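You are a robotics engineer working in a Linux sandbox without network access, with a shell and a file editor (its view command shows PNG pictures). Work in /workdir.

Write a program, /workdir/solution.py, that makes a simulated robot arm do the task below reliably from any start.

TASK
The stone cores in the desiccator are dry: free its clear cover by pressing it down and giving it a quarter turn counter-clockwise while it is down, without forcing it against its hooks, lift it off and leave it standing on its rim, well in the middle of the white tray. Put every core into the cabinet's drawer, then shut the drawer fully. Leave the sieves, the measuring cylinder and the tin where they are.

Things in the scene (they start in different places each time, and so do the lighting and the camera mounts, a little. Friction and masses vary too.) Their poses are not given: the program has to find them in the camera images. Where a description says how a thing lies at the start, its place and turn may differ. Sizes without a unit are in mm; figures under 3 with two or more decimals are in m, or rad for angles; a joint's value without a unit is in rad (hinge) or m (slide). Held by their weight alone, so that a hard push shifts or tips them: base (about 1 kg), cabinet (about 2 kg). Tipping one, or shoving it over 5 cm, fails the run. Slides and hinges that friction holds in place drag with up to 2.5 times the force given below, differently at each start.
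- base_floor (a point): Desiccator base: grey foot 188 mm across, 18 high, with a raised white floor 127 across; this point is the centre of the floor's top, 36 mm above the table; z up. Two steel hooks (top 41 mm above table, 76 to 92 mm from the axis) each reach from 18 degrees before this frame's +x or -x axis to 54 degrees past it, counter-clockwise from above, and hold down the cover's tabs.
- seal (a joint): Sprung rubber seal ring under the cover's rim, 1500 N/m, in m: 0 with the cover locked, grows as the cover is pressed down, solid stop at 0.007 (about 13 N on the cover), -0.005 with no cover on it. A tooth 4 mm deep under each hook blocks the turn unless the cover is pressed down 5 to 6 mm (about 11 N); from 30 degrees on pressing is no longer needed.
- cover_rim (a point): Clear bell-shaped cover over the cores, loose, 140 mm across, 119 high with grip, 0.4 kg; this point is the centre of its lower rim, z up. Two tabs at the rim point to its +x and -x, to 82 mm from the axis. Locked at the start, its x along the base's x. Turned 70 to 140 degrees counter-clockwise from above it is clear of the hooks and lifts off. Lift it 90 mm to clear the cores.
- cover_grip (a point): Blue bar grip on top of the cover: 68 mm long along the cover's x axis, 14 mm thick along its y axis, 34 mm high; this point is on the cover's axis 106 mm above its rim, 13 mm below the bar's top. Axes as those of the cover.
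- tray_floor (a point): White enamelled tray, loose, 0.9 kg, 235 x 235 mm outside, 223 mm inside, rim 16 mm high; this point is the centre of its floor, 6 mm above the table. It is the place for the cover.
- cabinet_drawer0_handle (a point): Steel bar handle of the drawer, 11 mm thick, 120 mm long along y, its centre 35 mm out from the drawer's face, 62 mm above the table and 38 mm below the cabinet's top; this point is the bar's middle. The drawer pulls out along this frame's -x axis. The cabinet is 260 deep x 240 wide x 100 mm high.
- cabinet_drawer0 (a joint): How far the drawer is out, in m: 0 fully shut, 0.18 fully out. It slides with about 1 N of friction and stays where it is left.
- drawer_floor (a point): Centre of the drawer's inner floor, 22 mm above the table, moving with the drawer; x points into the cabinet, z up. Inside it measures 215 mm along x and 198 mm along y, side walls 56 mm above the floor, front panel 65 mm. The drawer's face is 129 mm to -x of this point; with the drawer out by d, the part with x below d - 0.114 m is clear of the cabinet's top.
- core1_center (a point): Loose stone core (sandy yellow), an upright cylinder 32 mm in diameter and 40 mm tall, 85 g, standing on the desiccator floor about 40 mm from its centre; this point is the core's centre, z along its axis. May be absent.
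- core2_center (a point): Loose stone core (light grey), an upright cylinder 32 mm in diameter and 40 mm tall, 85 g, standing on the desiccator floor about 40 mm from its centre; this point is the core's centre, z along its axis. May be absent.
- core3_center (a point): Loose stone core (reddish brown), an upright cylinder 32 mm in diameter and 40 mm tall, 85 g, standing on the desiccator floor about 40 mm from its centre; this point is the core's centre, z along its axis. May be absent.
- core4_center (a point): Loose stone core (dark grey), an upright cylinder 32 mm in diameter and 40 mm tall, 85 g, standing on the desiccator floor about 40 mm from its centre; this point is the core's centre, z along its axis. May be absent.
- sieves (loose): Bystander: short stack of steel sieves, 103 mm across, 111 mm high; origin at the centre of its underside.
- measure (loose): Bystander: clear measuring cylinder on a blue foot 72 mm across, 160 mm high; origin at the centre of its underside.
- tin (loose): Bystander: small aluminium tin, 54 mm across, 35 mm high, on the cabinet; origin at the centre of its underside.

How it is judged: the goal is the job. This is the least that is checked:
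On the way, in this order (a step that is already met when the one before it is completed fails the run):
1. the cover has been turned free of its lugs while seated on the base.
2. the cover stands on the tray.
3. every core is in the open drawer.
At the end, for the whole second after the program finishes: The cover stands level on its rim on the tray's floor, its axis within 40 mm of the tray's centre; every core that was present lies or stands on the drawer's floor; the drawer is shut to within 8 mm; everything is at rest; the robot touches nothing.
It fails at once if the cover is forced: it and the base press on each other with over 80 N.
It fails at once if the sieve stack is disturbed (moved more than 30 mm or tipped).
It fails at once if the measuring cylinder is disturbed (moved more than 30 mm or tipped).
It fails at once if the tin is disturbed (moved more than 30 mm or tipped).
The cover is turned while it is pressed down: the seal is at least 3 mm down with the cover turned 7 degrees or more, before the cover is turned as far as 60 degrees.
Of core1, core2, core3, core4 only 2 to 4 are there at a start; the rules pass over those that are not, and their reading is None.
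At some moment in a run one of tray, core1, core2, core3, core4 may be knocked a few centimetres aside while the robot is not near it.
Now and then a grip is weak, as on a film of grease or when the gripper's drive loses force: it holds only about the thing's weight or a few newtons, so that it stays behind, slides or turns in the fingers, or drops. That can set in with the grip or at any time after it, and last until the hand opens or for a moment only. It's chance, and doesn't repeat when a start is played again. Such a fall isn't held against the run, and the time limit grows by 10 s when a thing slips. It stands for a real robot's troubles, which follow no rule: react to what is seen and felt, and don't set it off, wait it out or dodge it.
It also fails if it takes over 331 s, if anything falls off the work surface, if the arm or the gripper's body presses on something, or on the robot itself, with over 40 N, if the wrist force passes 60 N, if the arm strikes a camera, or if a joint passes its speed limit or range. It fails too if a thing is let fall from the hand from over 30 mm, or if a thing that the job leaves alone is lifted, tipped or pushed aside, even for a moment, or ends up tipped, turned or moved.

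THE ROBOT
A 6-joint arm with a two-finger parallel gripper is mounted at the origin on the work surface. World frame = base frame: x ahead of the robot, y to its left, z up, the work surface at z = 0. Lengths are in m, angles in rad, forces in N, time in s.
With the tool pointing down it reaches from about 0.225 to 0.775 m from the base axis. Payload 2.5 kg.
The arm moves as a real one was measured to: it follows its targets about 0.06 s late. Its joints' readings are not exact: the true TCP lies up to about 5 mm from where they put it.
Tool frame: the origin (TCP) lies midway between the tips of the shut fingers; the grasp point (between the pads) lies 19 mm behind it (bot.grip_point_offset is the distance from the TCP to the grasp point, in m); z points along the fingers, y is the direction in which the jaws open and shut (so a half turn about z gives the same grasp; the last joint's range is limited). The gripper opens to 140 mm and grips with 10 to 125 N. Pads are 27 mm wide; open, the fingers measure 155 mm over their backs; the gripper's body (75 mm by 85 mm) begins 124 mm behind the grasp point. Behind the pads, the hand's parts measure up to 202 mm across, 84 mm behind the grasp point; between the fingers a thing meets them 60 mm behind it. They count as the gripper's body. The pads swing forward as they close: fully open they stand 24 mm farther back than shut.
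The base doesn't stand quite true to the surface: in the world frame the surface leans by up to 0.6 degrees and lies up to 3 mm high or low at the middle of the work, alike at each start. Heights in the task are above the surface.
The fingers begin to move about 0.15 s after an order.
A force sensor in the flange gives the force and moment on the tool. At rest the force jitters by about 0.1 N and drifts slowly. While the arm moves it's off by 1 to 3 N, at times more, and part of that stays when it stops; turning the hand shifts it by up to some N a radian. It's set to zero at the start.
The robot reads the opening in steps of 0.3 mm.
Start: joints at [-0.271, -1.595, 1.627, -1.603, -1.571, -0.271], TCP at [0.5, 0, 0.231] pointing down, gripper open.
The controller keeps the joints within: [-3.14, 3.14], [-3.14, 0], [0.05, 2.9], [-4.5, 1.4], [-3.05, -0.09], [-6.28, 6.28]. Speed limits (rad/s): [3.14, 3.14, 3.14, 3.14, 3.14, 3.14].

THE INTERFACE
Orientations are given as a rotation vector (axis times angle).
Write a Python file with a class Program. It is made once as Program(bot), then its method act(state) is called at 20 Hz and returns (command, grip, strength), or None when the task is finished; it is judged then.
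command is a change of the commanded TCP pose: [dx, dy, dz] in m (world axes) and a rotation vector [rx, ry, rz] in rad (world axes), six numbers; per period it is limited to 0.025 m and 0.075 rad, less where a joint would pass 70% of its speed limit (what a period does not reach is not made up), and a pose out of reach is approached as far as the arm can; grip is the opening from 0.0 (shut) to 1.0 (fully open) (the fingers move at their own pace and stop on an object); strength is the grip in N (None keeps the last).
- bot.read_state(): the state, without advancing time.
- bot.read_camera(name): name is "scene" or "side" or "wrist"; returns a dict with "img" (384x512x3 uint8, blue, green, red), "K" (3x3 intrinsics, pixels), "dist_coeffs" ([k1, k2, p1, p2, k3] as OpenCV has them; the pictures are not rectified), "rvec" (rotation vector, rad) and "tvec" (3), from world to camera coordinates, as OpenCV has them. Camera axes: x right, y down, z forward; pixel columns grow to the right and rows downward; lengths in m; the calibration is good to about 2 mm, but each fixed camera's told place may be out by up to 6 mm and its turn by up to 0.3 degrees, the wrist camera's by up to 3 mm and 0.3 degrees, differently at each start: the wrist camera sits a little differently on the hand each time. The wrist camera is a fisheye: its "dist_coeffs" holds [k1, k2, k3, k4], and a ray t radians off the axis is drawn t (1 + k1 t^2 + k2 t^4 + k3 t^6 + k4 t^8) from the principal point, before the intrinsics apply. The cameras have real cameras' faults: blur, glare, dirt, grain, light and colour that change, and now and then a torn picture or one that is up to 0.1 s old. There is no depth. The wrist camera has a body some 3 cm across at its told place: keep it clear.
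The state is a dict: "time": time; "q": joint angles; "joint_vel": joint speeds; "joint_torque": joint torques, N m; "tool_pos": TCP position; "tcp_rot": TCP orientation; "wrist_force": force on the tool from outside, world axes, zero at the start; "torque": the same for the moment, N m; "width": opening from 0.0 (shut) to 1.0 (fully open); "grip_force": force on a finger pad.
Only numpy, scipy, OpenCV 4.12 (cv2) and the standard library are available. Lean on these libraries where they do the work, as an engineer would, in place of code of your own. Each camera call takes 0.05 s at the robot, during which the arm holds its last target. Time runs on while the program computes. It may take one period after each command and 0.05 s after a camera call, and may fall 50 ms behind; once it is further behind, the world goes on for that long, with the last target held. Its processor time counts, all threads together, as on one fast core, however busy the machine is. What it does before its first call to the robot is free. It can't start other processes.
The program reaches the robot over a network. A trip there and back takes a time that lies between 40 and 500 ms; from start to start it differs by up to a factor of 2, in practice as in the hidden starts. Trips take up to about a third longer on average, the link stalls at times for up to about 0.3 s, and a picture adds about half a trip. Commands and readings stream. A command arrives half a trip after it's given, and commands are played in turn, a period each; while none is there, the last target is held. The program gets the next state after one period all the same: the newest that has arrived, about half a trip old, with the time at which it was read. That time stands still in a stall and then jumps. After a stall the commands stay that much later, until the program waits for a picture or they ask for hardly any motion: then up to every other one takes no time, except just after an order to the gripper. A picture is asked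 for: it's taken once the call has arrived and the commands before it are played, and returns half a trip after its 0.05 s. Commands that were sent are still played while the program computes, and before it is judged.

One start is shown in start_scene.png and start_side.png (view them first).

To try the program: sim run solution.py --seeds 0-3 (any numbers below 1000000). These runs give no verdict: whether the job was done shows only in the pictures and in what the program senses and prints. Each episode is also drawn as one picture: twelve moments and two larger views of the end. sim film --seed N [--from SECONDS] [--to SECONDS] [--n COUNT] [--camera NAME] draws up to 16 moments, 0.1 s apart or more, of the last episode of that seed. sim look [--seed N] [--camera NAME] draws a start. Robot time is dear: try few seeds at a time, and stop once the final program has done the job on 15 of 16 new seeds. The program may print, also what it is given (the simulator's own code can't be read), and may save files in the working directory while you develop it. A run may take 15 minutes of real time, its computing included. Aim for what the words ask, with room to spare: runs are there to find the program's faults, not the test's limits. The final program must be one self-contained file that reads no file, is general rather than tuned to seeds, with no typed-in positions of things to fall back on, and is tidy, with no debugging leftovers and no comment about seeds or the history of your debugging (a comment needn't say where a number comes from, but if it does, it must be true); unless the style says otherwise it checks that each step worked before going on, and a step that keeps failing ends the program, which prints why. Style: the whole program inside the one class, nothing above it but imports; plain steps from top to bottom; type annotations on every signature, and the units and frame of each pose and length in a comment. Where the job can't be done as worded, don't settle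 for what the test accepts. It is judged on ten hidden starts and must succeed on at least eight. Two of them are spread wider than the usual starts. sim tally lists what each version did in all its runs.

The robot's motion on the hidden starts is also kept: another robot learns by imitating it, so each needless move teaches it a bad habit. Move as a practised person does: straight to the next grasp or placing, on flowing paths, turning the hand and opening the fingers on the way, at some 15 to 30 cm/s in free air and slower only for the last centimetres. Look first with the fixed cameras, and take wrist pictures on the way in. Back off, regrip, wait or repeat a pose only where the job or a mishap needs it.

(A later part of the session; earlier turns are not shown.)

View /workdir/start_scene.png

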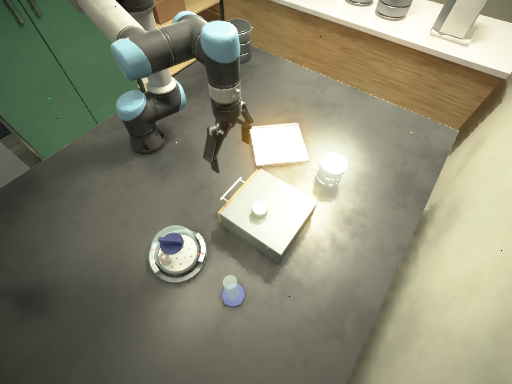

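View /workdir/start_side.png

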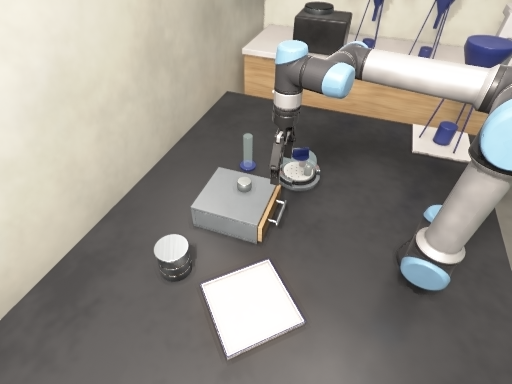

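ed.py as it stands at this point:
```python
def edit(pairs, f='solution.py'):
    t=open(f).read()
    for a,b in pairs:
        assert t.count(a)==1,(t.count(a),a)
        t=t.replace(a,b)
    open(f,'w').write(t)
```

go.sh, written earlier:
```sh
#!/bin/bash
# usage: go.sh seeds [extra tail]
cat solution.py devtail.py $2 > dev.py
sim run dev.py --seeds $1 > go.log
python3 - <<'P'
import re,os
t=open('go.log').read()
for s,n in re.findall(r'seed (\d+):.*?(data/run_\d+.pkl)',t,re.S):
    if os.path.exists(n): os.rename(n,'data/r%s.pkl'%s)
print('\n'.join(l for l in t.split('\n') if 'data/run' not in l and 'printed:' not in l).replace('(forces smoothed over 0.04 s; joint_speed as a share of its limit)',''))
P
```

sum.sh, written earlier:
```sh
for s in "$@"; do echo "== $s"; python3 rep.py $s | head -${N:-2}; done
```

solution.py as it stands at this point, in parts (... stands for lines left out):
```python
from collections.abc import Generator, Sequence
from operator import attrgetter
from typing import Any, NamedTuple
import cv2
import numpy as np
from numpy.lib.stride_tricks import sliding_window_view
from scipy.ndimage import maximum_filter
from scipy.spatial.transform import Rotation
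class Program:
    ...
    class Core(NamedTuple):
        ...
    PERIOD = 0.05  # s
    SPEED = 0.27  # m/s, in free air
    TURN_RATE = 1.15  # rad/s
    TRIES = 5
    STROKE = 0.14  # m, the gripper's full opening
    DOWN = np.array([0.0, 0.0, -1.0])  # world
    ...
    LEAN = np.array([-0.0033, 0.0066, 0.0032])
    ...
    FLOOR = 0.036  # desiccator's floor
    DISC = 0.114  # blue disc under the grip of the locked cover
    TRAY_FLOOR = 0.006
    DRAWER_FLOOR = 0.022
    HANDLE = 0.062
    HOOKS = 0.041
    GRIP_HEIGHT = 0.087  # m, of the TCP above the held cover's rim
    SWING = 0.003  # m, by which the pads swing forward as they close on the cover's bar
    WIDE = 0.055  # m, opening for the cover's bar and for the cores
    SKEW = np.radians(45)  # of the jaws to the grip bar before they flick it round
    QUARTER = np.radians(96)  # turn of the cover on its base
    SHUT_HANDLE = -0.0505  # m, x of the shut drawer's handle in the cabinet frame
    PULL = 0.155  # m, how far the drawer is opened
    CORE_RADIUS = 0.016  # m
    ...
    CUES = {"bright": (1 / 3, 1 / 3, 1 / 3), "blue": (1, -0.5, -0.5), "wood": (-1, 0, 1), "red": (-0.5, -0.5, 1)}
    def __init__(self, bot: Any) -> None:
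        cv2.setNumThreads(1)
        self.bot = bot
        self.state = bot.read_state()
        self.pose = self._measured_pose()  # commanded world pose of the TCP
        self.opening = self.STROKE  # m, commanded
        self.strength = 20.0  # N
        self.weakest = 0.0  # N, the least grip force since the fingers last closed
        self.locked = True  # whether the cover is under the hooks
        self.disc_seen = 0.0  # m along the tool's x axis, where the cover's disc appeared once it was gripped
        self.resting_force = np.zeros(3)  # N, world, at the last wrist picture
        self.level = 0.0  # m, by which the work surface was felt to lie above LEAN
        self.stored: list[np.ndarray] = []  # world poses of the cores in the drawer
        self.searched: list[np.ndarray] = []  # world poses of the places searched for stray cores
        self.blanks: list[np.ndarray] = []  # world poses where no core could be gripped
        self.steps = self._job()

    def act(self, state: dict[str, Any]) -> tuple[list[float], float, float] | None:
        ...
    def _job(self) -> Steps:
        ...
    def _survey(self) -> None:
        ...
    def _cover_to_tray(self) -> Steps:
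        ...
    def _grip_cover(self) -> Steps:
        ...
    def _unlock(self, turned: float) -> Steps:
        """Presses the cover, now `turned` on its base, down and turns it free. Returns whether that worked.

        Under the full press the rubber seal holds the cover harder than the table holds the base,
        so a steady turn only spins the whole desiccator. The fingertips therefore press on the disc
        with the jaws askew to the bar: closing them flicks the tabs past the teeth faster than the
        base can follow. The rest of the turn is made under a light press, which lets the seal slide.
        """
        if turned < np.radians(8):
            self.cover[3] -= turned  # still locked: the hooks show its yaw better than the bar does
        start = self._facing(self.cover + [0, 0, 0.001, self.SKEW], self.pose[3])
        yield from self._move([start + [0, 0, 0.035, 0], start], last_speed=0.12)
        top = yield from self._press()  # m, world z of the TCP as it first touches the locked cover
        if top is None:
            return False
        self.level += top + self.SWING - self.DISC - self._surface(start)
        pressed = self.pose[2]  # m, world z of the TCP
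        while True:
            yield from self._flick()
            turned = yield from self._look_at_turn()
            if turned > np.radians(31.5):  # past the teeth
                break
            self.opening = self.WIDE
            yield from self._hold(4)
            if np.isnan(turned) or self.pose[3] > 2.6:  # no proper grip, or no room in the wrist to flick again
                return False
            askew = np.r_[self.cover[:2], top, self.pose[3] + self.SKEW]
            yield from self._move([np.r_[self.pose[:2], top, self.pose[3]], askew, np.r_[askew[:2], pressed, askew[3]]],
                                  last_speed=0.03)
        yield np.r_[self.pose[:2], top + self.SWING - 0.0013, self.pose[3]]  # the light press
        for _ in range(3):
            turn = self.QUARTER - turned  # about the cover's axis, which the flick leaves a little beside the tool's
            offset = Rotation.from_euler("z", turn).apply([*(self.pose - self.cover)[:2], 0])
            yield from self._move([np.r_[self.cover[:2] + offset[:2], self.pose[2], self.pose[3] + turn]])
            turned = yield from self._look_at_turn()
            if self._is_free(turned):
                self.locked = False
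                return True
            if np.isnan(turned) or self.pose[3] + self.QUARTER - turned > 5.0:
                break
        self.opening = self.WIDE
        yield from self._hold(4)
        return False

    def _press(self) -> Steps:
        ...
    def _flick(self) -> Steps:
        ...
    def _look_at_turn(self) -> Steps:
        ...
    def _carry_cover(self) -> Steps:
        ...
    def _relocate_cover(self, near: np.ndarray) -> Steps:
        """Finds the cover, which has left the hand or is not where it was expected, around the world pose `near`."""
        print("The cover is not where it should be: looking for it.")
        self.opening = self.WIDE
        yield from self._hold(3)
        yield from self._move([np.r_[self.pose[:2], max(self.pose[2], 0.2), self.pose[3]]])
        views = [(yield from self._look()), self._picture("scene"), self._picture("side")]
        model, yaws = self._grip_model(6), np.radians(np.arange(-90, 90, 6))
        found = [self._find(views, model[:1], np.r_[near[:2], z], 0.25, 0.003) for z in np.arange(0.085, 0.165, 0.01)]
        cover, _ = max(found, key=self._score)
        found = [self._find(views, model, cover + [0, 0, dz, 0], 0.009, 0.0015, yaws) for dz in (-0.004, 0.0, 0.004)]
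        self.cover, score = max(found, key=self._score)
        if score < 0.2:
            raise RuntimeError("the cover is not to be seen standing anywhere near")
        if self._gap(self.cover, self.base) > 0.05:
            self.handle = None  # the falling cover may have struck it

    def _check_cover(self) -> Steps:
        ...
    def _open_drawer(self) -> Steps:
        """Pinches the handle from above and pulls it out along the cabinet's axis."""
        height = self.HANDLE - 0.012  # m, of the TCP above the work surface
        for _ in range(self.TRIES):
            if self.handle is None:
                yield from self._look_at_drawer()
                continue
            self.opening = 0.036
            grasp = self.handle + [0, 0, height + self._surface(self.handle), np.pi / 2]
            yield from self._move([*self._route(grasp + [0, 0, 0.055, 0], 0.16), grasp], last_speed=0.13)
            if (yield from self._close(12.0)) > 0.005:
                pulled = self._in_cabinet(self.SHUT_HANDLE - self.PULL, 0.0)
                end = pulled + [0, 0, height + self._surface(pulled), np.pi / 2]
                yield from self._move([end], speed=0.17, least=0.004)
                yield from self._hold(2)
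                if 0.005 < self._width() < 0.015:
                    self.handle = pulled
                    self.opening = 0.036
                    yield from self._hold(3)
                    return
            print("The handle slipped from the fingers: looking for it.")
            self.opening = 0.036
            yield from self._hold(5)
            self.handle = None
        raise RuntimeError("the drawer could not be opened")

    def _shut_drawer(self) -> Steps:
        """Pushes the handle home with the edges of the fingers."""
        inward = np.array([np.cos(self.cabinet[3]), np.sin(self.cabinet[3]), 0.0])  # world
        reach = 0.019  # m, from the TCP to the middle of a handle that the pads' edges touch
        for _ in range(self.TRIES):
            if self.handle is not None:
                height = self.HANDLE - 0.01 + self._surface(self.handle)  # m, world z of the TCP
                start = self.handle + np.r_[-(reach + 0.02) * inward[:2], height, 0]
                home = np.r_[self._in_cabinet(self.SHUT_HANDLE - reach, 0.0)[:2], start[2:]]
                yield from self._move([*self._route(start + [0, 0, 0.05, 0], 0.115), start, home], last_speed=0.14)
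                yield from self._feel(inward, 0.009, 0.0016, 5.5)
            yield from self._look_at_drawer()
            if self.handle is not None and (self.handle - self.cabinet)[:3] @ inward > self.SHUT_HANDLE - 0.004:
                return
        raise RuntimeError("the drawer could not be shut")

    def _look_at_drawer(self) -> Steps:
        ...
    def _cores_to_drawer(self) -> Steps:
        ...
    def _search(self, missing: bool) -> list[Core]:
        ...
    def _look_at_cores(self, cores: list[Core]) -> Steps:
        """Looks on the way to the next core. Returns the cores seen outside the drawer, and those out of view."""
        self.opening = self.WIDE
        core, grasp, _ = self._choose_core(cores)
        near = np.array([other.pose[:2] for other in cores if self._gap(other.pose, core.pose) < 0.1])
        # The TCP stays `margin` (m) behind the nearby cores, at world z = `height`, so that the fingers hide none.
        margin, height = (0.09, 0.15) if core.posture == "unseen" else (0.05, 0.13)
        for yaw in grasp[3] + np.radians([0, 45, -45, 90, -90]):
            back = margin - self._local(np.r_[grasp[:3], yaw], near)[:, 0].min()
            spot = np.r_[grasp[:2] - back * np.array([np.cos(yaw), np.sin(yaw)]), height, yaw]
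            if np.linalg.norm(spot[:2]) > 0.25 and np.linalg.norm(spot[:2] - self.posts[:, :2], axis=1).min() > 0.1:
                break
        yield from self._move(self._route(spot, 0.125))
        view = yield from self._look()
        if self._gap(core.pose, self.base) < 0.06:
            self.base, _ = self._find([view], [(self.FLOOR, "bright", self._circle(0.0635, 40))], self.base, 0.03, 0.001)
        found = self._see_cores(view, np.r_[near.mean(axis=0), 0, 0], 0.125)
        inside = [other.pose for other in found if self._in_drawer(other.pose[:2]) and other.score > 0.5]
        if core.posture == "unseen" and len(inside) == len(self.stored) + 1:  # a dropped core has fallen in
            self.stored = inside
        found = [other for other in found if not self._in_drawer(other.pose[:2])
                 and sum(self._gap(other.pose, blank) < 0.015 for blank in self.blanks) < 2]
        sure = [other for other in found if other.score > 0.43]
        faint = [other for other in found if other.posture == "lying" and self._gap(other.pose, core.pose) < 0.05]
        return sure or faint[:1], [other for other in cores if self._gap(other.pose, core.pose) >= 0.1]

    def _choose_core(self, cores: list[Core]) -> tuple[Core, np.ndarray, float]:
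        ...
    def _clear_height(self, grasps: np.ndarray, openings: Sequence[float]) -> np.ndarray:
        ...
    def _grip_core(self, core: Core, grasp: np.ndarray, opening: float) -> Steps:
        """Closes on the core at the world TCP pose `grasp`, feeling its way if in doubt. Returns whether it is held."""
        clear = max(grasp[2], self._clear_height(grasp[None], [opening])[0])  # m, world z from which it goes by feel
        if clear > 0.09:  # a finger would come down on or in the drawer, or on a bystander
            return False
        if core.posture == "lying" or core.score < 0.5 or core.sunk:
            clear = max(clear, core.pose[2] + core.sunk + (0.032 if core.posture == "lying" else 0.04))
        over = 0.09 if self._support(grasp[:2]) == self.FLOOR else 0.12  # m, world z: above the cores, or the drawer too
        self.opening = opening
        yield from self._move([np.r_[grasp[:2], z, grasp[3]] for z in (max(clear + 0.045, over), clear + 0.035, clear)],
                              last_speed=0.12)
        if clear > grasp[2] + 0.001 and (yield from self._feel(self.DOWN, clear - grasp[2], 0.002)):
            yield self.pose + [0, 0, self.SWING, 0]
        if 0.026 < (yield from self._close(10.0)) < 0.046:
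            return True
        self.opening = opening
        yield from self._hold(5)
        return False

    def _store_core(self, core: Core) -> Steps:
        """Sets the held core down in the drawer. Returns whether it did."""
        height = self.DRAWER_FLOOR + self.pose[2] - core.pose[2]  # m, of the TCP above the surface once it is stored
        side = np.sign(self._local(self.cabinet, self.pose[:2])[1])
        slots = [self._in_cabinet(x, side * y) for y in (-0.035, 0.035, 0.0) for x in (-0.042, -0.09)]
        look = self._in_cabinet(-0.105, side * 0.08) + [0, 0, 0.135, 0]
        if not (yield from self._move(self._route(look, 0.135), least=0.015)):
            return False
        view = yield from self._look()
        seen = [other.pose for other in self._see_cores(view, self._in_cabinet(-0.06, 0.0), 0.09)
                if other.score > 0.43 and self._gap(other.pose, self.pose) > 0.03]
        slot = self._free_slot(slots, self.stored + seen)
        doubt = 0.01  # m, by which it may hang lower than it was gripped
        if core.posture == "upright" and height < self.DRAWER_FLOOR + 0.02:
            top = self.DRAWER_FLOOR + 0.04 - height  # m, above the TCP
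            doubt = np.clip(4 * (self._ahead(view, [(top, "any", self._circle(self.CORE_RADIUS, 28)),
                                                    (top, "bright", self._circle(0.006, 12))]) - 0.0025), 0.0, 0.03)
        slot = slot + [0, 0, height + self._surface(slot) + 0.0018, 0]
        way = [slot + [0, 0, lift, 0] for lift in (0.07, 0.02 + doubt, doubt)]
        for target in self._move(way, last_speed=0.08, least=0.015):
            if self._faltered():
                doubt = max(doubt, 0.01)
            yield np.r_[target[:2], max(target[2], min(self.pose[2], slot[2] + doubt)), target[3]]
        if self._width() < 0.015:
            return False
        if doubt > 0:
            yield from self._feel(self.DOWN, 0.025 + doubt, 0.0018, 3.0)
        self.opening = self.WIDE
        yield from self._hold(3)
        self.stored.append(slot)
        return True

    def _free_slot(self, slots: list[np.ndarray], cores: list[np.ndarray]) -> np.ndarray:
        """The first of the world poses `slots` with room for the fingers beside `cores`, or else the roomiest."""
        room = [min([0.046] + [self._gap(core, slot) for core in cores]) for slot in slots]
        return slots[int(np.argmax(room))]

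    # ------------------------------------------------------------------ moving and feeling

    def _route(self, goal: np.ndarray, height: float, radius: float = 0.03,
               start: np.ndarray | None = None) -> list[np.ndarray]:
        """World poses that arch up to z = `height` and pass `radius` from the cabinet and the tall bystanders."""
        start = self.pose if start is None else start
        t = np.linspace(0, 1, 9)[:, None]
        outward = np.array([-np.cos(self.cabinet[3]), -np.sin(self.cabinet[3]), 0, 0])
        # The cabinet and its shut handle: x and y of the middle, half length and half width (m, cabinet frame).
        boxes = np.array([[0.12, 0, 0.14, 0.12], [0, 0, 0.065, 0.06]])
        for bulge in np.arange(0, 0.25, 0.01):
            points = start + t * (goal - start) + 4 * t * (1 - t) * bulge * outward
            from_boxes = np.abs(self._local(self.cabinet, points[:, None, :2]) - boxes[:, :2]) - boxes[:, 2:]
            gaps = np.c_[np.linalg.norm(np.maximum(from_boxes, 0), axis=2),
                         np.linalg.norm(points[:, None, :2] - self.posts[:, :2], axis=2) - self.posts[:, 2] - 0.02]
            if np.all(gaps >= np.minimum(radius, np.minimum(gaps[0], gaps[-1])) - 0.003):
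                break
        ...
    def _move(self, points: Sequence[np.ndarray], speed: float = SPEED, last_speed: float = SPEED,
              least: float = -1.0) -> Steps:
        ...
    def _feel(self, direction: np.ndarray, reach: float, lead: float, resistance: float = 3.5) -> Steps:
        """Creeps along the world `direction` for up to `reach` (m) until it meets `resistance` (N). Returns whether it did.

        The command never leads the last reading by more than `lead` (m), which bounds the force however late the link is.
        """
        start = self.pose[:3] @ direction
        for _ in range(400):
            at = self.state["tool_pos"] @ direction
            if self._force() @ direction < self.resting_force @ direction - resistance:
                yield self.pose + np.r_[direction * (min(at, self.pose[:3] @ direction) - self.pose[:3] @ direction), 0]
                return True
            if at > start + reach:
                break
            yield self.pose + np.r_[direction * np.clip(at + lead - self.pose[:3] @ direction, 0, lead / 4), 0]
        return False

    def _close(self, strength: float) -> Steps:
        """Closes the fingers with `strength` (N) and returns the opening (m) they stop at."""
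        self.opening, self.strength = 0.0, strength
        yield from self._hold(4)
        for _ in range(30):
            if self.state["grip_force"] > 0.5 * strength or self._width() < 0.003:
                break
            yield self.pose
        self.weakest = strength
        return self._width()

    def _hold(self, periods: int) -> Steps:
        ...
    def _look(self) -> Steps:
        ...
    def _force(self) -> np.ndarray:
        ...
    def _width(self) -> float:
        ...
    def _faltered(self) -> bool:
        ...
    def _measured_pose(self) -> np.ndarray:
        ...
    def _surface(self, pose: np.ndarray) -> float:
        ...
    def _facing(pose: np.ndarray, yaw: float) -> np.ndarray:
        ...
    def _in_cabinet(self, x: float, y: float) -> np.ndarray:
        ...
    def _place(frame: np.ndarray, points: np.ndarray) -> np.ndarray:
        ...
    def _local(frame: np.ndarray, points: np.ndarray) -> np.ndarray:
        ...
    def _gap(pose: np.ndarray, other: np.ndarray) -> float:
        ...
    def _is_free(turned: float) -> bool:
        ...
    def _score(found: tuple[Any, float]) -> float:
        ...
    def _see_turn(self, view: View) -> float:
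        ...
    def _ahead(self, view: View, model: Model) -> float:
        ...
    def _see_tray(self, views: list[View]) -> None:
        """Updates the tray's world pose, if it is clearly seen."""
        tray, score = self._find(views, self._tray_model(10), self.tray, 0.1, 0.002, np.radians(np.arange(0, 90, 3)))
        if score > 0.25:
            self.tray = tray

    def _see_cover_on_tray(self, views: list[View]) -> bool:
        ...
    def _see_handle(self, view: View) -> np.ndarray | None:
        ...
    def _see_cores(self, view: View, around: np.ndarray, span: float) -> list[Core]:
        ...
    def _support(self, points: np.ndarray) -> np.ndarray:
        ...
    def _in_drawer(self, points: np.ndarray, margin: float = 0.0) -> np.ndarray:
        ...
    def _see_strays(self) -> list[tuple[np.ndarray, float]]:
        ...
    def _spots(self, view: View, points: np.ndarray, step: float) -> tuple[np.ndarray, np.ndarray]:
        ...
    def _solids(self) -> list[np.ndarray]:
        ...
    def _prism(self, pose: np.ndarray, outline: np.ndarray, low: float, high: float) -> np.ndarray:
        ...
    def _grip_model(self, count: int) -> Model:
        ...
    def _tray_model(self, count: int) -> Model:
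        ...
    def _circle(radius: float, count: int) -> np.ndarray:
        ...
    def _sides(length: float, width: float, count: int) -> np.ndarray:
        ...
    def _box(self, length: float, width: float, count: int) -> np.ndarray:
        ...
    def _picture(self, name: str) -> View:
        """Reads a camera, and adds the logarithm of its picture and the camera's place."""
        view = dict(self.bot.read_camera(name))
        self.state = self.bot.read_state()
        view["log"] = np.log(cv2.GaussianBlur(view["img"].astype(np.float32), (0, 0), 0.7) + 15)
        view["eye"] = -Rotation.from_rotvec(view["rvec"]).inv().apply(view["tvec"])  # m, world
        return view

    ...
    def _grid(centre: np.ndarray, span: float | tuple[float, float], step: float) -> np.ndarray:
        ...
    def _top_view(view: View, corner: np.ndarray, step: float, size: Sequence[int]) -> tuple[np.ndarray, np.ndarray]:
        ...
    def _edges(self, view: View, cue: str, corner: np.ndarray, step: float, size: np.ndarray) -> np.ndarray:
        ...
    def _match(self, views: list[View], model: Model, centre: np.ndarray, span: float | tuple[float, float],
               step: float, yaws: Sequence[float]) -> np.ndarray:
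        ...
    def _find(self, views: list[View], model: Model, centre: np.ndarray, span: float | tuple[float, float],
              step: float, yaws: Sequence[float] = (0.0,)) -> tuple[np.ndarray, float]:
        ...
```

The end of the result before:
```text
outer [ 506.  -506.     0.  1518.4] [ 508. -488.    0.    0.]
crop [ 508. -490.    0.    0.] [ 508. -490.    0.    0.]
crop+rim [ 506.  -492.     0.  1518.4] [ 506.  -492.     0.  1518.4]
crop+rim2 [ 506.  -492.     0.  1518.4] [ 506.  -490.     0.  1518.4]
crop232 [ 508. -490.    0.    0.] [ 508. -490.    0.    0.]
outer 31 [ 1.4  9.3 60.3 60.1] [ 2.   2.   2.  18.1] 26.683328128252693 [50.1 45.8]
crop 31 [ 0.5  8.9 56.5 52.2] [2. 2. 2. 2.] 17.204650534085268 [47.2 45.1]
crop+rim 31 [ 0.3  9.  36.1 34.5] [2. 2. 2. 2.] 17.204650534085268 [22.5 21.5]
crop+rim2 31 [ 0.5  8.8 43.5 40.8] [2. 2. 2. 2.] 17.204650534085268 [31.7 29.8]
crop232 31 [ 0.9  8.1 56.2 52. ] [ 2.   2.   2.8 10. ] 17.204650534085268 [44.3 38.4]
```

```bash
cd /workdir && python3 - <<'P'
s=open('solution.py').read()
i=s.index('    def _store_core('); j=s.index('    # ------------------------------------------------------------------ moving')
s=s[:i]+'''    def _store_core(self, core: Core) -> Steps:
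        """Sets the held core down in the drawer. Returns whether it did."""
        height = self.DRAWER_FLOOR + self.pose[2] - core.pose[2]  # m, of the TCP above the surface once it is stored
        side = np.sign(self._local(self.cabinet, self.pose[:2])[1])
        look = self._in_cabinet(-0.105, side * 0.08) + [0, 0, 0.135, 0]
        if not (yield from self._move(self._route(look, 0.135), least=0.015)):
            return False
        view = yield from self._look()
        slot, roomy = self._free_slot(view, side)
        doubt = 0.01  # m, by which it may touch down higher than planned
        if not roomy:
            doubt = 0.045
        elif core.posture == "upright" and not core.sunk:
            top = self.DRAWER_FLOOR + 0.04 - height  # m, above the TCP
            shift = self._ahead(view, [(top, "any", self._circle(self.CORE_RADIUS, 28)),
                                       (top, "bright", self._circle(0.006, 12))])
            doubt = np.clip(4 * (shift - 0.0025), 0.0, 0.03)
        slot[2] = height + self._surface(slot) + 0.0018
        way = [slot + [0, 0, lift, 0] for lift in (0.07, 0.02 + doubt, doubt)]
        for target in self._move(way, last_speed=0.08, least=0.015):
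            if self._faltered():
                doubt = max(doubt, 0.01)
            yield np.r_[target[:2], max(target[2], min(self.pose[2], slot[2] + doubt)), target[3]]
        if self._width() < 0.015:
            return False
        if doubt > 0:
            yield from self._feel(self.DOWN, 0.025 + doubt, 0.0018, 3.0)
        self.opening = self.WIDE
        yield from self._hold(3)
        self.stored.append(self.Core(slot, "lying" if core.posture == "lying" else "upright"))
        return True

    def _free_slot(self, view: View, side: float) -> tuple[np.ndarray, bool]:
        """The world pose in the drawer for the next core, far `side` first, and whether the hand has room there."""
        seen = [core for core in self._see_cores(view, self._in_cabinet(-0.06, 0.0), 0.09)
                if self._in_drawer(core.pose[:2]) and self._gap(core.pose, self.pose) > 0.03][:len(self.stored)]
        if sum(core.score > 0.55 for core in seen) == len(self.stored):
            self.stored = seen
        # Cabinet frame, m: the four usual slots, then any spot in case a core has been knocked or has rolled.
        slots = np.array([[x, side * y] for y in (-0.035, 0.035) for x in (-0.042, -0.09)]
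                         + [[x, y] for x in np.arange(-0.036, -0.121, -0.012) for y in np.linspace(-0.05, 0.05, 9)])
        room = np.full(len(slots), 0.008)  # m, between the other cores and the held one or the fingers
        for core in self.stored + seen:
            x, y = np.abs(slots - self._local(self.cabinet, core.pose[:2])).T
            radius = self.CORE_RADIUS + 0.006 * (core.posture == "lying")
            room = np.minimum(room, np.hypot(np.maximum(x - 0.016, 0), np.maximum(y - 0.034, 0)) - radius)
        return self._in_cabinet(*slots[room.argmax()]), room.max() > 0.003

'''+s[j:]
open('solution.py','w').write(s)
from ed import edit
edit([
("self.stored: list[np.ndarray] = []  # world poses of the cores in the drawer","self.stored: list[Program.Core] = []  # the cores in the drawer"),
("inside = [other.pose for other in found if self._in_drawer(other.pose[:2]) and other.score > 0.5]","inside = [other for other in found if self._in_drawer(other.pose[:2]) and other.score > 0.55]"),
('''        tray, score = self._find(views, self._tray_model(10)''','''        views = [{**view, "log": view["log"][:view["open_rows"]]} for view in views]
        tray, score = self._find(views, self._tray_model(10)'''),
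('''        view["eye"] =''','''        view["open_rows"] = 255 if name == "wrist" else len(view["img"])  # the hand fills the rows below
        view["eye"] ='''),
('''        """Reads a camera, and adds the logarithm of its picture and the camera's place."""
''','''        """Reads a camera, and adds what the outline matching needs."""
'''),
('''            yield from self._move([np.r_[self.cover[:2] + offset[:2], self.pose[2], self.pose[3] + turn]])
''','''            if turned > np.radians(64):  # the tabs are out from under the hooks, and no press is needed
                yield np.r_[self.pose[:2], top + self.SWING + 0.001, self.pose[3]]
            yield from self._move([np.r_[self.cover[:2] + offset[:2], self.pose[2], self.pose[3] + turn]])
'''),
('''        if clear > 0.09:  # a finger would come down on or in the drawer, or on a bystander
            return False
''','''        if clear > 0.09:  # a finger would come down on or in the drawer, or on a bystander
            if core.score > 0.55:
                raise RuntimeError("a core lies where the fingers have no room to grip it")
            return False
'''),
('''            if at > start + reach:
                break
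            yield self.pose + np.r_[direction * np.clip(at + lead - self.pose[:3] @ direction, 0, lead / 4), 0]
''','''            if at > end - 0.0005:
                break
            yield self.pose + np.r_[direction * np.clip(min(at + lead, end) - self.pose[:3] @ direction, 0, lead / 4), 0]
'''),
("        start = self.pose[:3] @ direction\n","        end = self.pose[:3] @ direction + reach\n"),
("self._feel(inward, 0.009, 0.0016, 5.5)","self._feel(inward, 0.012, 0.0016, 5.5)"),
('''        for _ in range(30):
            if self.state["grip_force"] > 0.5 * strength or self._width() < 0.003:
                break
            yield self.pose
''','''        for _ in range(30):
            before = self._width()
            yield self.pose
            if self._width() < 0.003 or (self.state["grip_force"] > 0.5 * strength and before - self._width() < 0.001):
                break
'''),
("        yield from self._hold(4)\n        for _ in range(30)","        yield from self._hold(3)\n        for _ in range(30)"),
])
P
python3 -m pyflakes solution.py; awk 'length>125{print FNR": "$0}' solution.py
(echo "KT={1:22}"; cat drop2.py) > d1.py; ./go.sh 49,50 d1.py; ./go.sh 48; N=1 bash sum.sh 49 50 48; sim tally | tail -3
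```

```text
seed 49: ran (61.37 s, 0.54 s of it while the program computed)
  peaks : {'wrist_N': 11.04, 'joint_speed': 0.57}
    A core slipped from the fingers: looking for it.
    Done: the cover stands on the tray and 4 cores are shut in the drawer.
seed 50: ran (60.68 s, 0.56 s of it while the program computed)
  peaks : {'wrist_N': 15.19, 'joint_speed': 0.56}
    A core slipped from the fingers: looking for it.
    Done: the cover stands on the tray and 4 cores are shut in the drawer.
seed 49 drawn, picture: /workdir/pics/film_96_49.png
seed 50 drawn, picture: /workdir/pics/film_96_50.png
2 run

seed 48: ran (41.61 s, 0.26 s of it while the program computed)
  peaks : {'wrist_N': 15.08, 'joint_speed': 0.55}
    Done: the cover stands on the tray and 2 cores are shut in the drawer.
seed 48 drawn, picture: /workdir/pics/film_97_48.png
1 run

== 49
EV 0.8 out 3.1 | 2.9 turn 1 | 5.3 turn 43 | 7.0 turn 94 | 11.2 ah -2.5 ds -2.7 | 13.2 ontray True 2.0 | 20.5 cores u78,u76,u67,u63,u33 | 24.7 cores l44 | 24.7 ah -1.5 | 29.2 cores u82,u79,u71,u38,u32 | 34.1 cores u85 | 38.0 cores u69,l44 | 38.0 ah 0.0 | 42.1 cores u87,u81,u33 | 45.9 cores u68,u60,l47 | 45.9 ah -1.0 | 49.8 cores u79 | 53.7 cores u75,u67,u61 | 53.7 ah -1.5 | 59.4 out -0.0 | 59.9 ontray True 4.5
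== 50
EV 0.6 out -1.1 | 2.9 turn -3 | 5.2 turn 46 | 6.7 turn 94 | 10.4 ah -2.5 ds -2.2 | 12.4 ontray True 4.5 | 19.2 cores u83,u82,u76,u75,u37,l32 | 23.2 cores  | 23.2 ah 0.1 | 27.8 cores u87,u82,u80,u39 | 32.4 cores u82 | 36.2 cores u76 | 36.2 ah -1.4 | 40.5 cores u88,u85,u34,u32 | 44.3 cores u77,u70 | 44.3 ah -0.5 | 48.3 cores u96 | 52.4 cores u76,u72,u69 | 52.4 ah -0.9 | 58.7 out -0.9 | 59.3 ontray True 4.5
== 48
EV 0.8 out 1.0 | 2.9 turn 1 | 5.4 turn 28 | 8.0 turn 64 | 9.3 turn 88 | 12.9 ah -2.5 ds -3.1 | 15.0 ontray True 2.8 | 21.9 cores u79,u78 | 25.8 cores  | 25.8 ah -1.5 | 29.9 cores u80 | 33.5 cores u79 | 33.5 ah -1.0 | 35.6 strays (0.34 -0.76)2.3,(0.39 0.10)2.5 | 39.6 out -0.1 | 40.2 ontray True 5.7
version 25, dev.py: 2 runs, on seeds 49-50; peak wrist force 15 N, highest fall 85 mm, largest shift of a thing to be left alone 0 mm
version 26, dev.py: 1 runs, on seeds 48; peak wrist force 15 N, highest fall 0 mm, largest shift of a thing to be left alone 2 mm
The program as it stands hasn't run.
```

```bash
cd /workdir && for s in 48 49 50; do python3 rep.py $s t | grep -E "open_drawer|shut|store_core/hold" | cut -c1-140; done; python3 rep.py 48 t | grep close
```

```text
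14.70  48 open_drawer/move                                           [527.   21.   48.1]   90 Fz -2.8..15.1 lat 6.7 w 35.9
17.40   3 open_drawer/close/hold                                     [527.   21.   48.1]   90 Fz -1.8..-0.2 lat 0.2 w 35.9
17.55   7 open_drawer/close                                          [527.   21.   48.1]   90 Fz -0.6..3.3 lat 10.5 w 9.9
17.89  27 open_drawer/move                                           [373.   22.3  47.7]   90 Fz -3.3..1.5 lat 3.4 w 9.9
19.25   5 open_drawer/hold                                           [373.   22.3  47.7]   90 Fz -3.4..-1.1 lat 2.5 w 9.9
27.12   3 cores_to_drawer/store_core/hold                            [536.2 -14.1  33.7]   -1 Fz -2.6..-1.7 lat 0.2 w 31.2
34.82   3 cores_to_drawer/store_core/hold                            [488.2 -13.7  33.6]   -1 Fz -1.0..-0.3 lat 0.2 w 31.2
34.96  54 shut_drawer/move                                           [509.   21.2  49.7]   -1 Fz -3.7..6.5 lat 19.8 w 55.1
38.26   5 shut_drawer/feel                                           [508.4  21.2  49.7]   -1 Fz 0.4..6.1 lat 10.2 w 55.1
38.51  15 shut_drawer/look_at_drawer/move                            [478.5  21.4 130. ]   -1 Fz -2.8..6.3 lat 11.5 w 55.1
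39.25   2 shut_drawer/look_at_drawer/look/hold                       [478.5  21.4 130. ]   -1 Fz -0.5..1.0 lat 0.3 w 55.1
12.91  55 open_drawer/move                                           [535.  -71.5  47.7]   88 Fz -2.7..8.2 lat 4.7 w 35.9
15.95   3 open_drawer/close/hold                                     [535.  -71.5  47.7]   88 Fz -1.5..-0.7 lat 0.2 w 35.9
16.10   7 open_drawer/close                                          [535.  -71.5  47.7]   88 Fz -0.9..6.1 lat 13.3 w 9.9
16.44  26 open_drawer/move                                           [383.1 -67.5  47.2]   88 Fz -4.9..0.3 lat 3.9 w 9.9
17.74   5 open_drawer/hold                                           [383.1 -67.5  47.2]   88 Fz -2.1..-0.9 lat 2.7 w 9.9
26.03   3 cores_to_drawer/store_core/hold                            [ 545.6 -106.8   33.3]   -2 Fz -1.7..-1.3 lat 0.1 w 31.2
39.26   3 cores_to_drawer/store_core/hold                            [ 497.7 -105.5   33.2]   -2 Fz -1.4..-0.3 lat 0.1 w 31.2
47.08   3 cores_to_drawer/store_core/hold                            [547.5 -36.8  33.8]   -2 Fz -2.5..-1.2 lat 0.2 w 31.2
54.73   3 cores_to_drawer/store_core/hold                            [499.5 -35.6  33.6]   -2 Fz -2.6..-0.9 lat 0.2 w 31.2
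54.87  55 shut_drawer/move                                           [519.1 -71.1  49.2]   -2 Fz -3.4..3.1 lat 6.0 w 55.1
57.62  12 shut_drawer/feel                                           [519.3 -71.1  49.2]   -2 Fz -0.1..2.9 lat 7.4 w 55.1
58.22  15 shut_drawer/look_at_drawer/move                            [488.6 -70.3 130. ]   -2 Fz -1.8..5.3 lat 11.3 w 55.1
58.98   2 shut_drawer/look_at_drawer/look/hold                       [488.6 -70.3 130. ]   -2 Fz 0.1..1.0 lat 0.4 w 55.1
12.14  43 open_drawer/move                                           [491.  -86.   48.2]   88 Fz -3.1..2.1 lat 1.7 w 35.9
14.53   3 open_drawer/close/hold                                     [491.  -86.   48.2]   88 Fz -0.9..-0.4 lat 1.0 w 35.9
14.68   6 open_drawer/close                                          [491.  -86.   48.2]   88 Fz -1.2..0.2 lat 3.3 w 9.9
14.98  27 open_drawer/move                                           [335.1 -79.2  47.8]   88 Fz -11.1..0.8 lat 19.9 w 9.9
16.33   5 open_drawer/hold                                           [335.1 -79.2  47.8]   88 Fz -4.8..-3.0 lat 6.4 w 9.9
24.57   3 cores_to_drawer/store_core/hold                            [ 496.9 -121.3   33.8]   -2 Fz -0.7..-0.1 lat 0.2 w 31.2
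37.49   3 cores_to_drawer/store_core/hold                            [ 448.9 -119.2   33.7]   -2 Fz -1.7..-1.2 lat 0.1 w 31.2
45.48   3 cores_to_drawer/store_core/hold                            [499.9 -51.4  34.2]   -2 Fz -1.5..-0.6 lat 0.2 w 31.2
53.47   3 cores_to_drawer/store_core/hold                            [452.  -49.3  34.1]   -2 Fz -1.0..-0.3 lat 0.2 w 31.2
53.62  54 shut_drawer/move                                           [470.9 -85.1  49.8]   -2 Fz -2.4..2.5 lat 3.5 w 55.1
56.31  27 shut_drawer/feel                                           [476.7 -85.4  49.8]   -2 Fz -0.4..1.5 lat 5.8 w 55.1
57.67  15 shut_drawer/look_at_drawer/move                            [440.5 -83.8 130. ]   -2 Fz -1.3..5.7 lat 12.9 w 55.1
58.42   2 shut_drawer/look_at_drawer/look/hold                       [440.5 -83.8 130. ]   -2 Fz 0.9..1.2 lat 0.4 w 55.1
17.40   3 open_drawer/close/hold                                     [527.   21.   48.1]   90 Fz -1.8..-0.2 lat 0.2 w 35.9
17.55   7 open_drawer/close                                          [527.   21.   48.1]   90 Fz -0.6..3.3 lat 10.5 w 9.9
23.27   3 cores_to_drawer/grip_core/close/hold                       [411.7 331.   47.8]   -1 Fz -0.7..0.5 lat 0.2 w 55.1
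23.41   7 cores_to_drawer/grip_core/close                            [411.7 331.   47.8]   -1 Fz -0.7..1.3 lat 0.5 w 31.2
30.96   3 cores_to_drawer/grip_core/close/hold                       [355.5 326.   48. ]   -1 Fz -0.1..0.3 lat 0.2 w 55.1
31.11   7 cores_to_drawer/grip_core/close                            [355.5 326.   48. ]   -1 Fz -0.1..1.4 lat 0.4 w 31.2
```

```bash
cd /workdir && python3 rep.py 50 x 15 16.6 | cut -c1-150 | tail -n +4; python3 -c "
import cv2; im=cv2.imread('pics/z.png'); cv2.imwrite('pics/z31.png',im[:384*3])"
```

View /workdir/pics/z31.png

```text
open_drawer/move 15.03 [490.1 -86.   48.2] 88 [491.1 -86.   48.2] [ 3.3 -3.7  0.8] [-1.8 -1.9  3.2] 9.9 14.0
open_drawer/move 15.08 [488.2 -85.9  48.2] 88 [491.1 -86.   48.2] [ 3.4 -4.2  0.7] [-1.8 -2.   3.1] 9.9 14.0
open_drawer/move 15.13 [484.8 -85.7  48.2] 88 [491.1 -86.   48.2] [ 3.6 -3.8  0.5] [-1.7 -2.3  3.2] 9.9 14.0
open_drawer/move 15.18 [479.7 -85.5  48.2] 88 [491.  -86.1  48.2] [ 4.9 -4.2 -0.7] [-2.7 -7.2  3. ] 9.9 13.9
open_drawer/move 15.23 [473.1 -85.2  48.1] 88 [490.5 -86.   48.3] [ 5.8 -5.  -0.4] [-3.3 -8.2  3.1] 9.9 13.9
open_drawer/move 15.28 [465.4 -84.9  48.1] 88 [489.1 -86.   48.2] [ 6.4 -4.4 -0.8] [-3.2 -9.6  3.2] 9.9 13.9
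open_drawer/move 15.33 [457.  -84.5  48.1] 88 [486.4 -85.9  48.2] [ 6.5 -4.4 -1.2] [ -3.2 -10.6   2.7] 9.9 13.9
open_drawer/move 15.38 [448.5 -84.1  48.1] 88 [482.1 -85.7  48.2] [ 7.3 -4.4 -1.1] [ -3.9 -10.6   2.9] 9.9 13.9
open_drawer/move 15.43 [440.  -83.8  48.1] 88 [476.3 -85.5  48.2] [ 6.7 -3.5 -2.3] [ -4.9 -10.8   3.2] 9.9 13.9
open_drawer/move 15.47 [431.6 -83.4  48. ] 88 [470.3 -85.2  48.1] [ 5.4 -3.9 -2.4] [-6.  -9.5  2.8] 9.9 13.9
open_drawer/move 15.53 [423.1 -83.   48. ] 88 [461.  -84.9  48.1] [ 6.8 -5.1 -2.6] [-7.8 -9.5  3.4] 9.9 13.8
open_drawer/move 15.58 [414.6 -82.7  48. ] 88 [452.6 -84.5  48.1] [ 5.2 -5.3 -2.4] [-7.3 -8.6  3.1] 9.9 13.8
open_drawer/move 15.62 [406.1 -82.3  48. ] 88 [445.5 -84.2  48.1] [ 5.2 -4.3 -2.7] [-6.7 -8.7  2.8] 9.9 13.8
open_drawer/move 15.68 [397.6 -81.9  47.9] 88 [435.5 -83.7  48.1] [ 6.5 -6.4 -1.3] [-6.9 -8.7  3.3] 9.9 13.8
open_drawer/move 15.73 [389.1 -81.6  47.9] 88 [427.  -83.3  48. ] [ 6.9 -6.9 -1.9] [-6.7 -8.3  3.2] 9.9 13.8
open_drawer/move 15.78 [380.6 -81.2  47.9] 88 [418.5 -83.   48. ] [ 6.6 -6.2 -2. ] [-6.4 -8.7  2.8] 9.9 13.8
open_drawer/move 15.83 [372.1 -80.8  47.9] 88 [410.  -82.6  48. ] [ 5.3 -5.7 -3.9] [-6.4 -9.   3.1] 9.9 13.8
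open_drawer/move 15.88 [363.7 -80.4  47.8] 88 [401.6 -82.2  48. ] [ 16.7  -5.5 -11.1] [ -6.3 -46.2   2.5] 9.9 13.5
open_drawer/move 15.93 [355.8 -80.1  47.8] 88 [393.4 -81.6  48. ] [ 8.5 -3.9 -5.6] [ -1.9 -18.9   2.8] 9.9 13.6
open_drawer/move 15.97 [348.7 -79.8  47.8] 88 [386.2 -81.3  47.9] [ 9.2 -4.  -4.8] [ -1.8 -18.3   2.8] 9.9 13.6
open_drawer/move 16.03 [343.1 -79.5  47.8] 88 [376.3 -80.9  47.9] [ 8.4 -3.3 -4.9] [ -2.9 -17.8   2.7] 9.9 13.6
open_drawer/move 16.08 [339.1 -79.4  47.8] 88 [367.9 -80.6  47.9] [ 6.9 -4.1 -6.5] [ -3.7 -17.    2.8] 9.9 13.6
open_drawer/move 16.13 [336.7 -79.3  47.8] 88 [359.7 -80.3  47.9] [ 7.  -3.7 -6.2] [ -4.5 -15.3   2.7] 9.9 13.6
open_drawer/move 16.18 [335.5 -79.2  47.8] 88 [353.5 -80.   47.9] [ 5.9 -4.1 -3.4] [ -3.9 -14.5   2.7] 9.9 13.7
open_drawer/move 16.23 [335.1 -79.2  47.8] 88 [346.  -79.7  47.8] [ 6.2 -4.2 -2.2] [ -3.6 -12.2   2.6] 9.9 13.7
open_drawer/move 16.28 [335.1 -79.2  47.8] 88 [341.3 -79.4  47.8] [ 6.6 -3.9 -3.7] [ -3.3 -11.9   2.6] 9.9 13.7
open_drawer/hold 16.33 [335.1 -79.2  47.8] 88 [338.1 -79.3  47.8] [ 7.6 -3.7 -4.8] [ -3.3 -12.5   2.7] 9.9 13.7
open_drawer/hold 16.38 [335.1 -79.2  47.8] 88 [336.6 -79.2  47.8] [ 8.  -4.  -4.7] [ -3.3 -13.6   2.7] 9.9 13.7
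open_drawer/hold 16.43 [335.1 -79.2  47.8] 88 [335.6 -79.2  47.9] [ 7.  -4.4 -3.4] [ -3.4 -13.8   2.7] 9.9 13.7
open_drawer/hold 16.48 [335.1 -79.2  47.8] 88 [335.5 -79.2  47.9] [ 7.3 -4.9 -3.3] [ -3.6 -14.4   2.8] 9.9 13.7
open_drawer/hold 16.53 [335.1 -79.2  47.8] 88 [335.4 -79.3  47.9] [ 7.6 -5.  -3. ] [ -3.9 -14.6   2.9] 9.9 13.8
wer/look_at_cores/move 16.58 [335.1 -79.2  48. ] 88 [335.4 -79.3  47.9] [ 7.4 -4.6 -2.5] [ -4.  -14.2   2.7] 9.9 13.8
```

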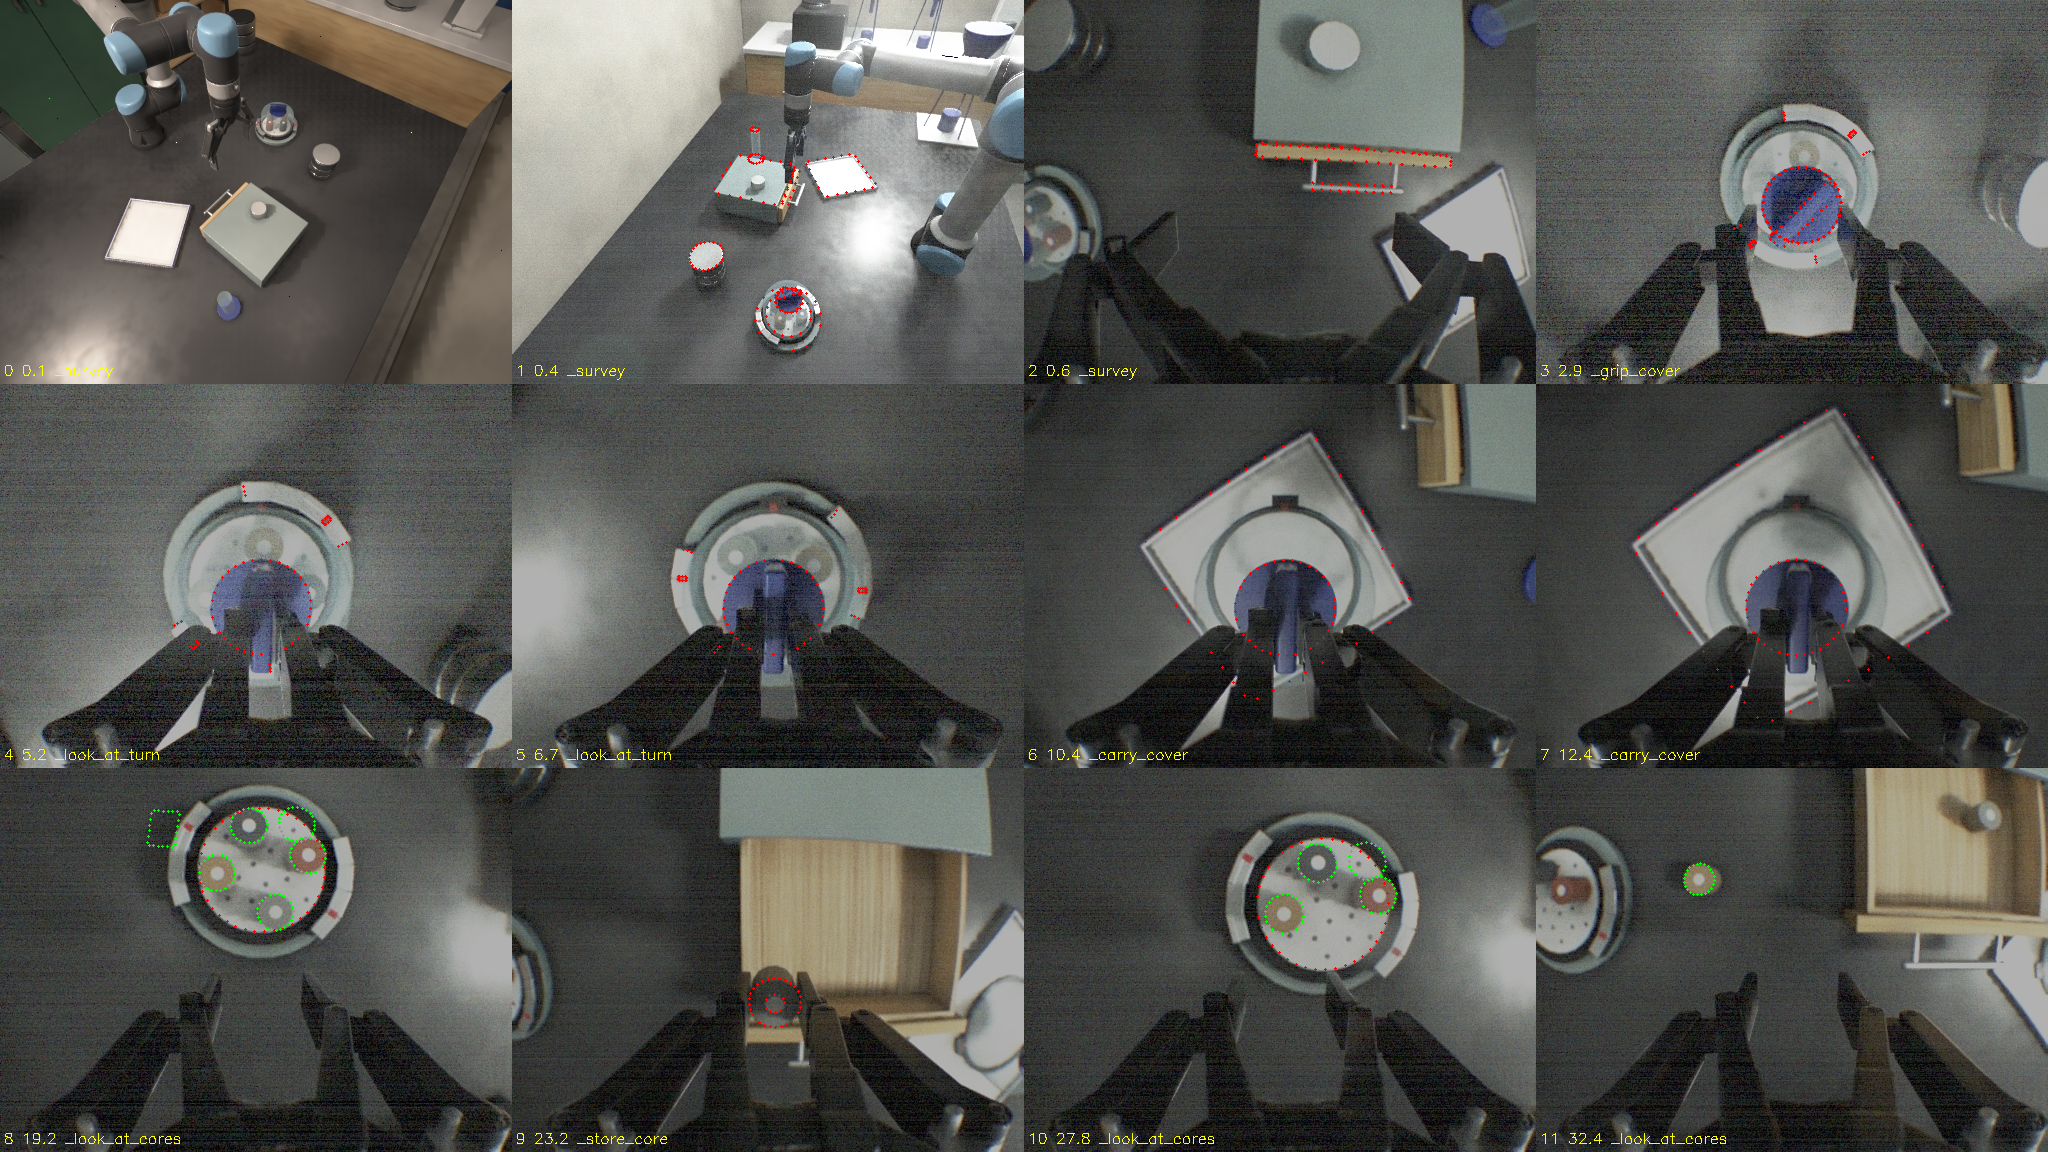

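```bash
cd /workdir && python3 - <<'P'
from ed import edit
edit([
("self.SHUT_HANDLE - reach, 0.0)","self.SHUT_HANDLE - reach - 0.002, 0.0)"),
("self._feel(inward, 0.012, 0.0016, 5.5)","self._feel(inward, 0.014, 0.0016, 5.5)"),
('''            grasp = self.handle + [0, 0, height + self._surface(self.handle), np.pi / 2]
''','''            # Aimed a little outward, so that the closing fingers do not shove the cabinet.
            aim = self._place(self.handle, np.array([-0.002, 0.0]))  # m, world x and y
            grasp = np.r_[aim, height + self._surface(self.handle), self.handle[3] + np.pi / 2]
'''),
])
P
python3 -m pyflakes solution.py; md5sum solution.py; sim run solution.py --seeds 100-103
```

```text
59182f7eff12ba52c7127fddc2e38f15  solution.py
seed 100: ran (40.31 s, 0.24 s of it while the program computed)
  peaks (forces smoothed over 0.04 s; joint_speed as a share of its limit): {'wrist_N': 12.87, 'joint_speed': 0.55}
  printed:
    Done: the cover stands on the tray and 2 cores are shut in the drawer.
seed 101: ran (46.83 s, 0.38 s of it while the program computed)
  peaks (forces smoothed over 0.04 s; joint_speed as a share of its limit): {'wrist_N': 14.54, 'joint_speed': 0.48}
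  printed:
    A core slipped from the fingers: looking for it.
    Done: the cover stands on the tray and 2 cores are shut in the drawer.
seed 102: ran (55.16 s, 0.45 s of it while the program computed)
  peaks (forces smoothed over 0.04 s; joint_speed as a share of its limit): {'wrist_N': 13.79, 'joint_speed': 0.53}
  printed:
    Done: the cover stands on the tray and 4 cores are shut in the drawer.
seed 103: ran (51.03 s, 0.39 s of it while the program computed)
  peaks (forces smoothed over 0.04 s; joint_speed as a share of its limit): {'wrist_N': 16.02, 'joint_speed': 0.57}
  printed:
    Done: the cover stands on the tray and 3 cores are shut in the drawer.
seed 100 drawn, picture: /workdir/pics/film_101_100.png
seed 101 drawn, picture: /workdir/pics/film_101_101.png
seed 102 drawn, picture: /workdir/pics/film_101_102.png
seed 103 drawn, picture: /workdir/pics/film_101_103.png
4 run
```

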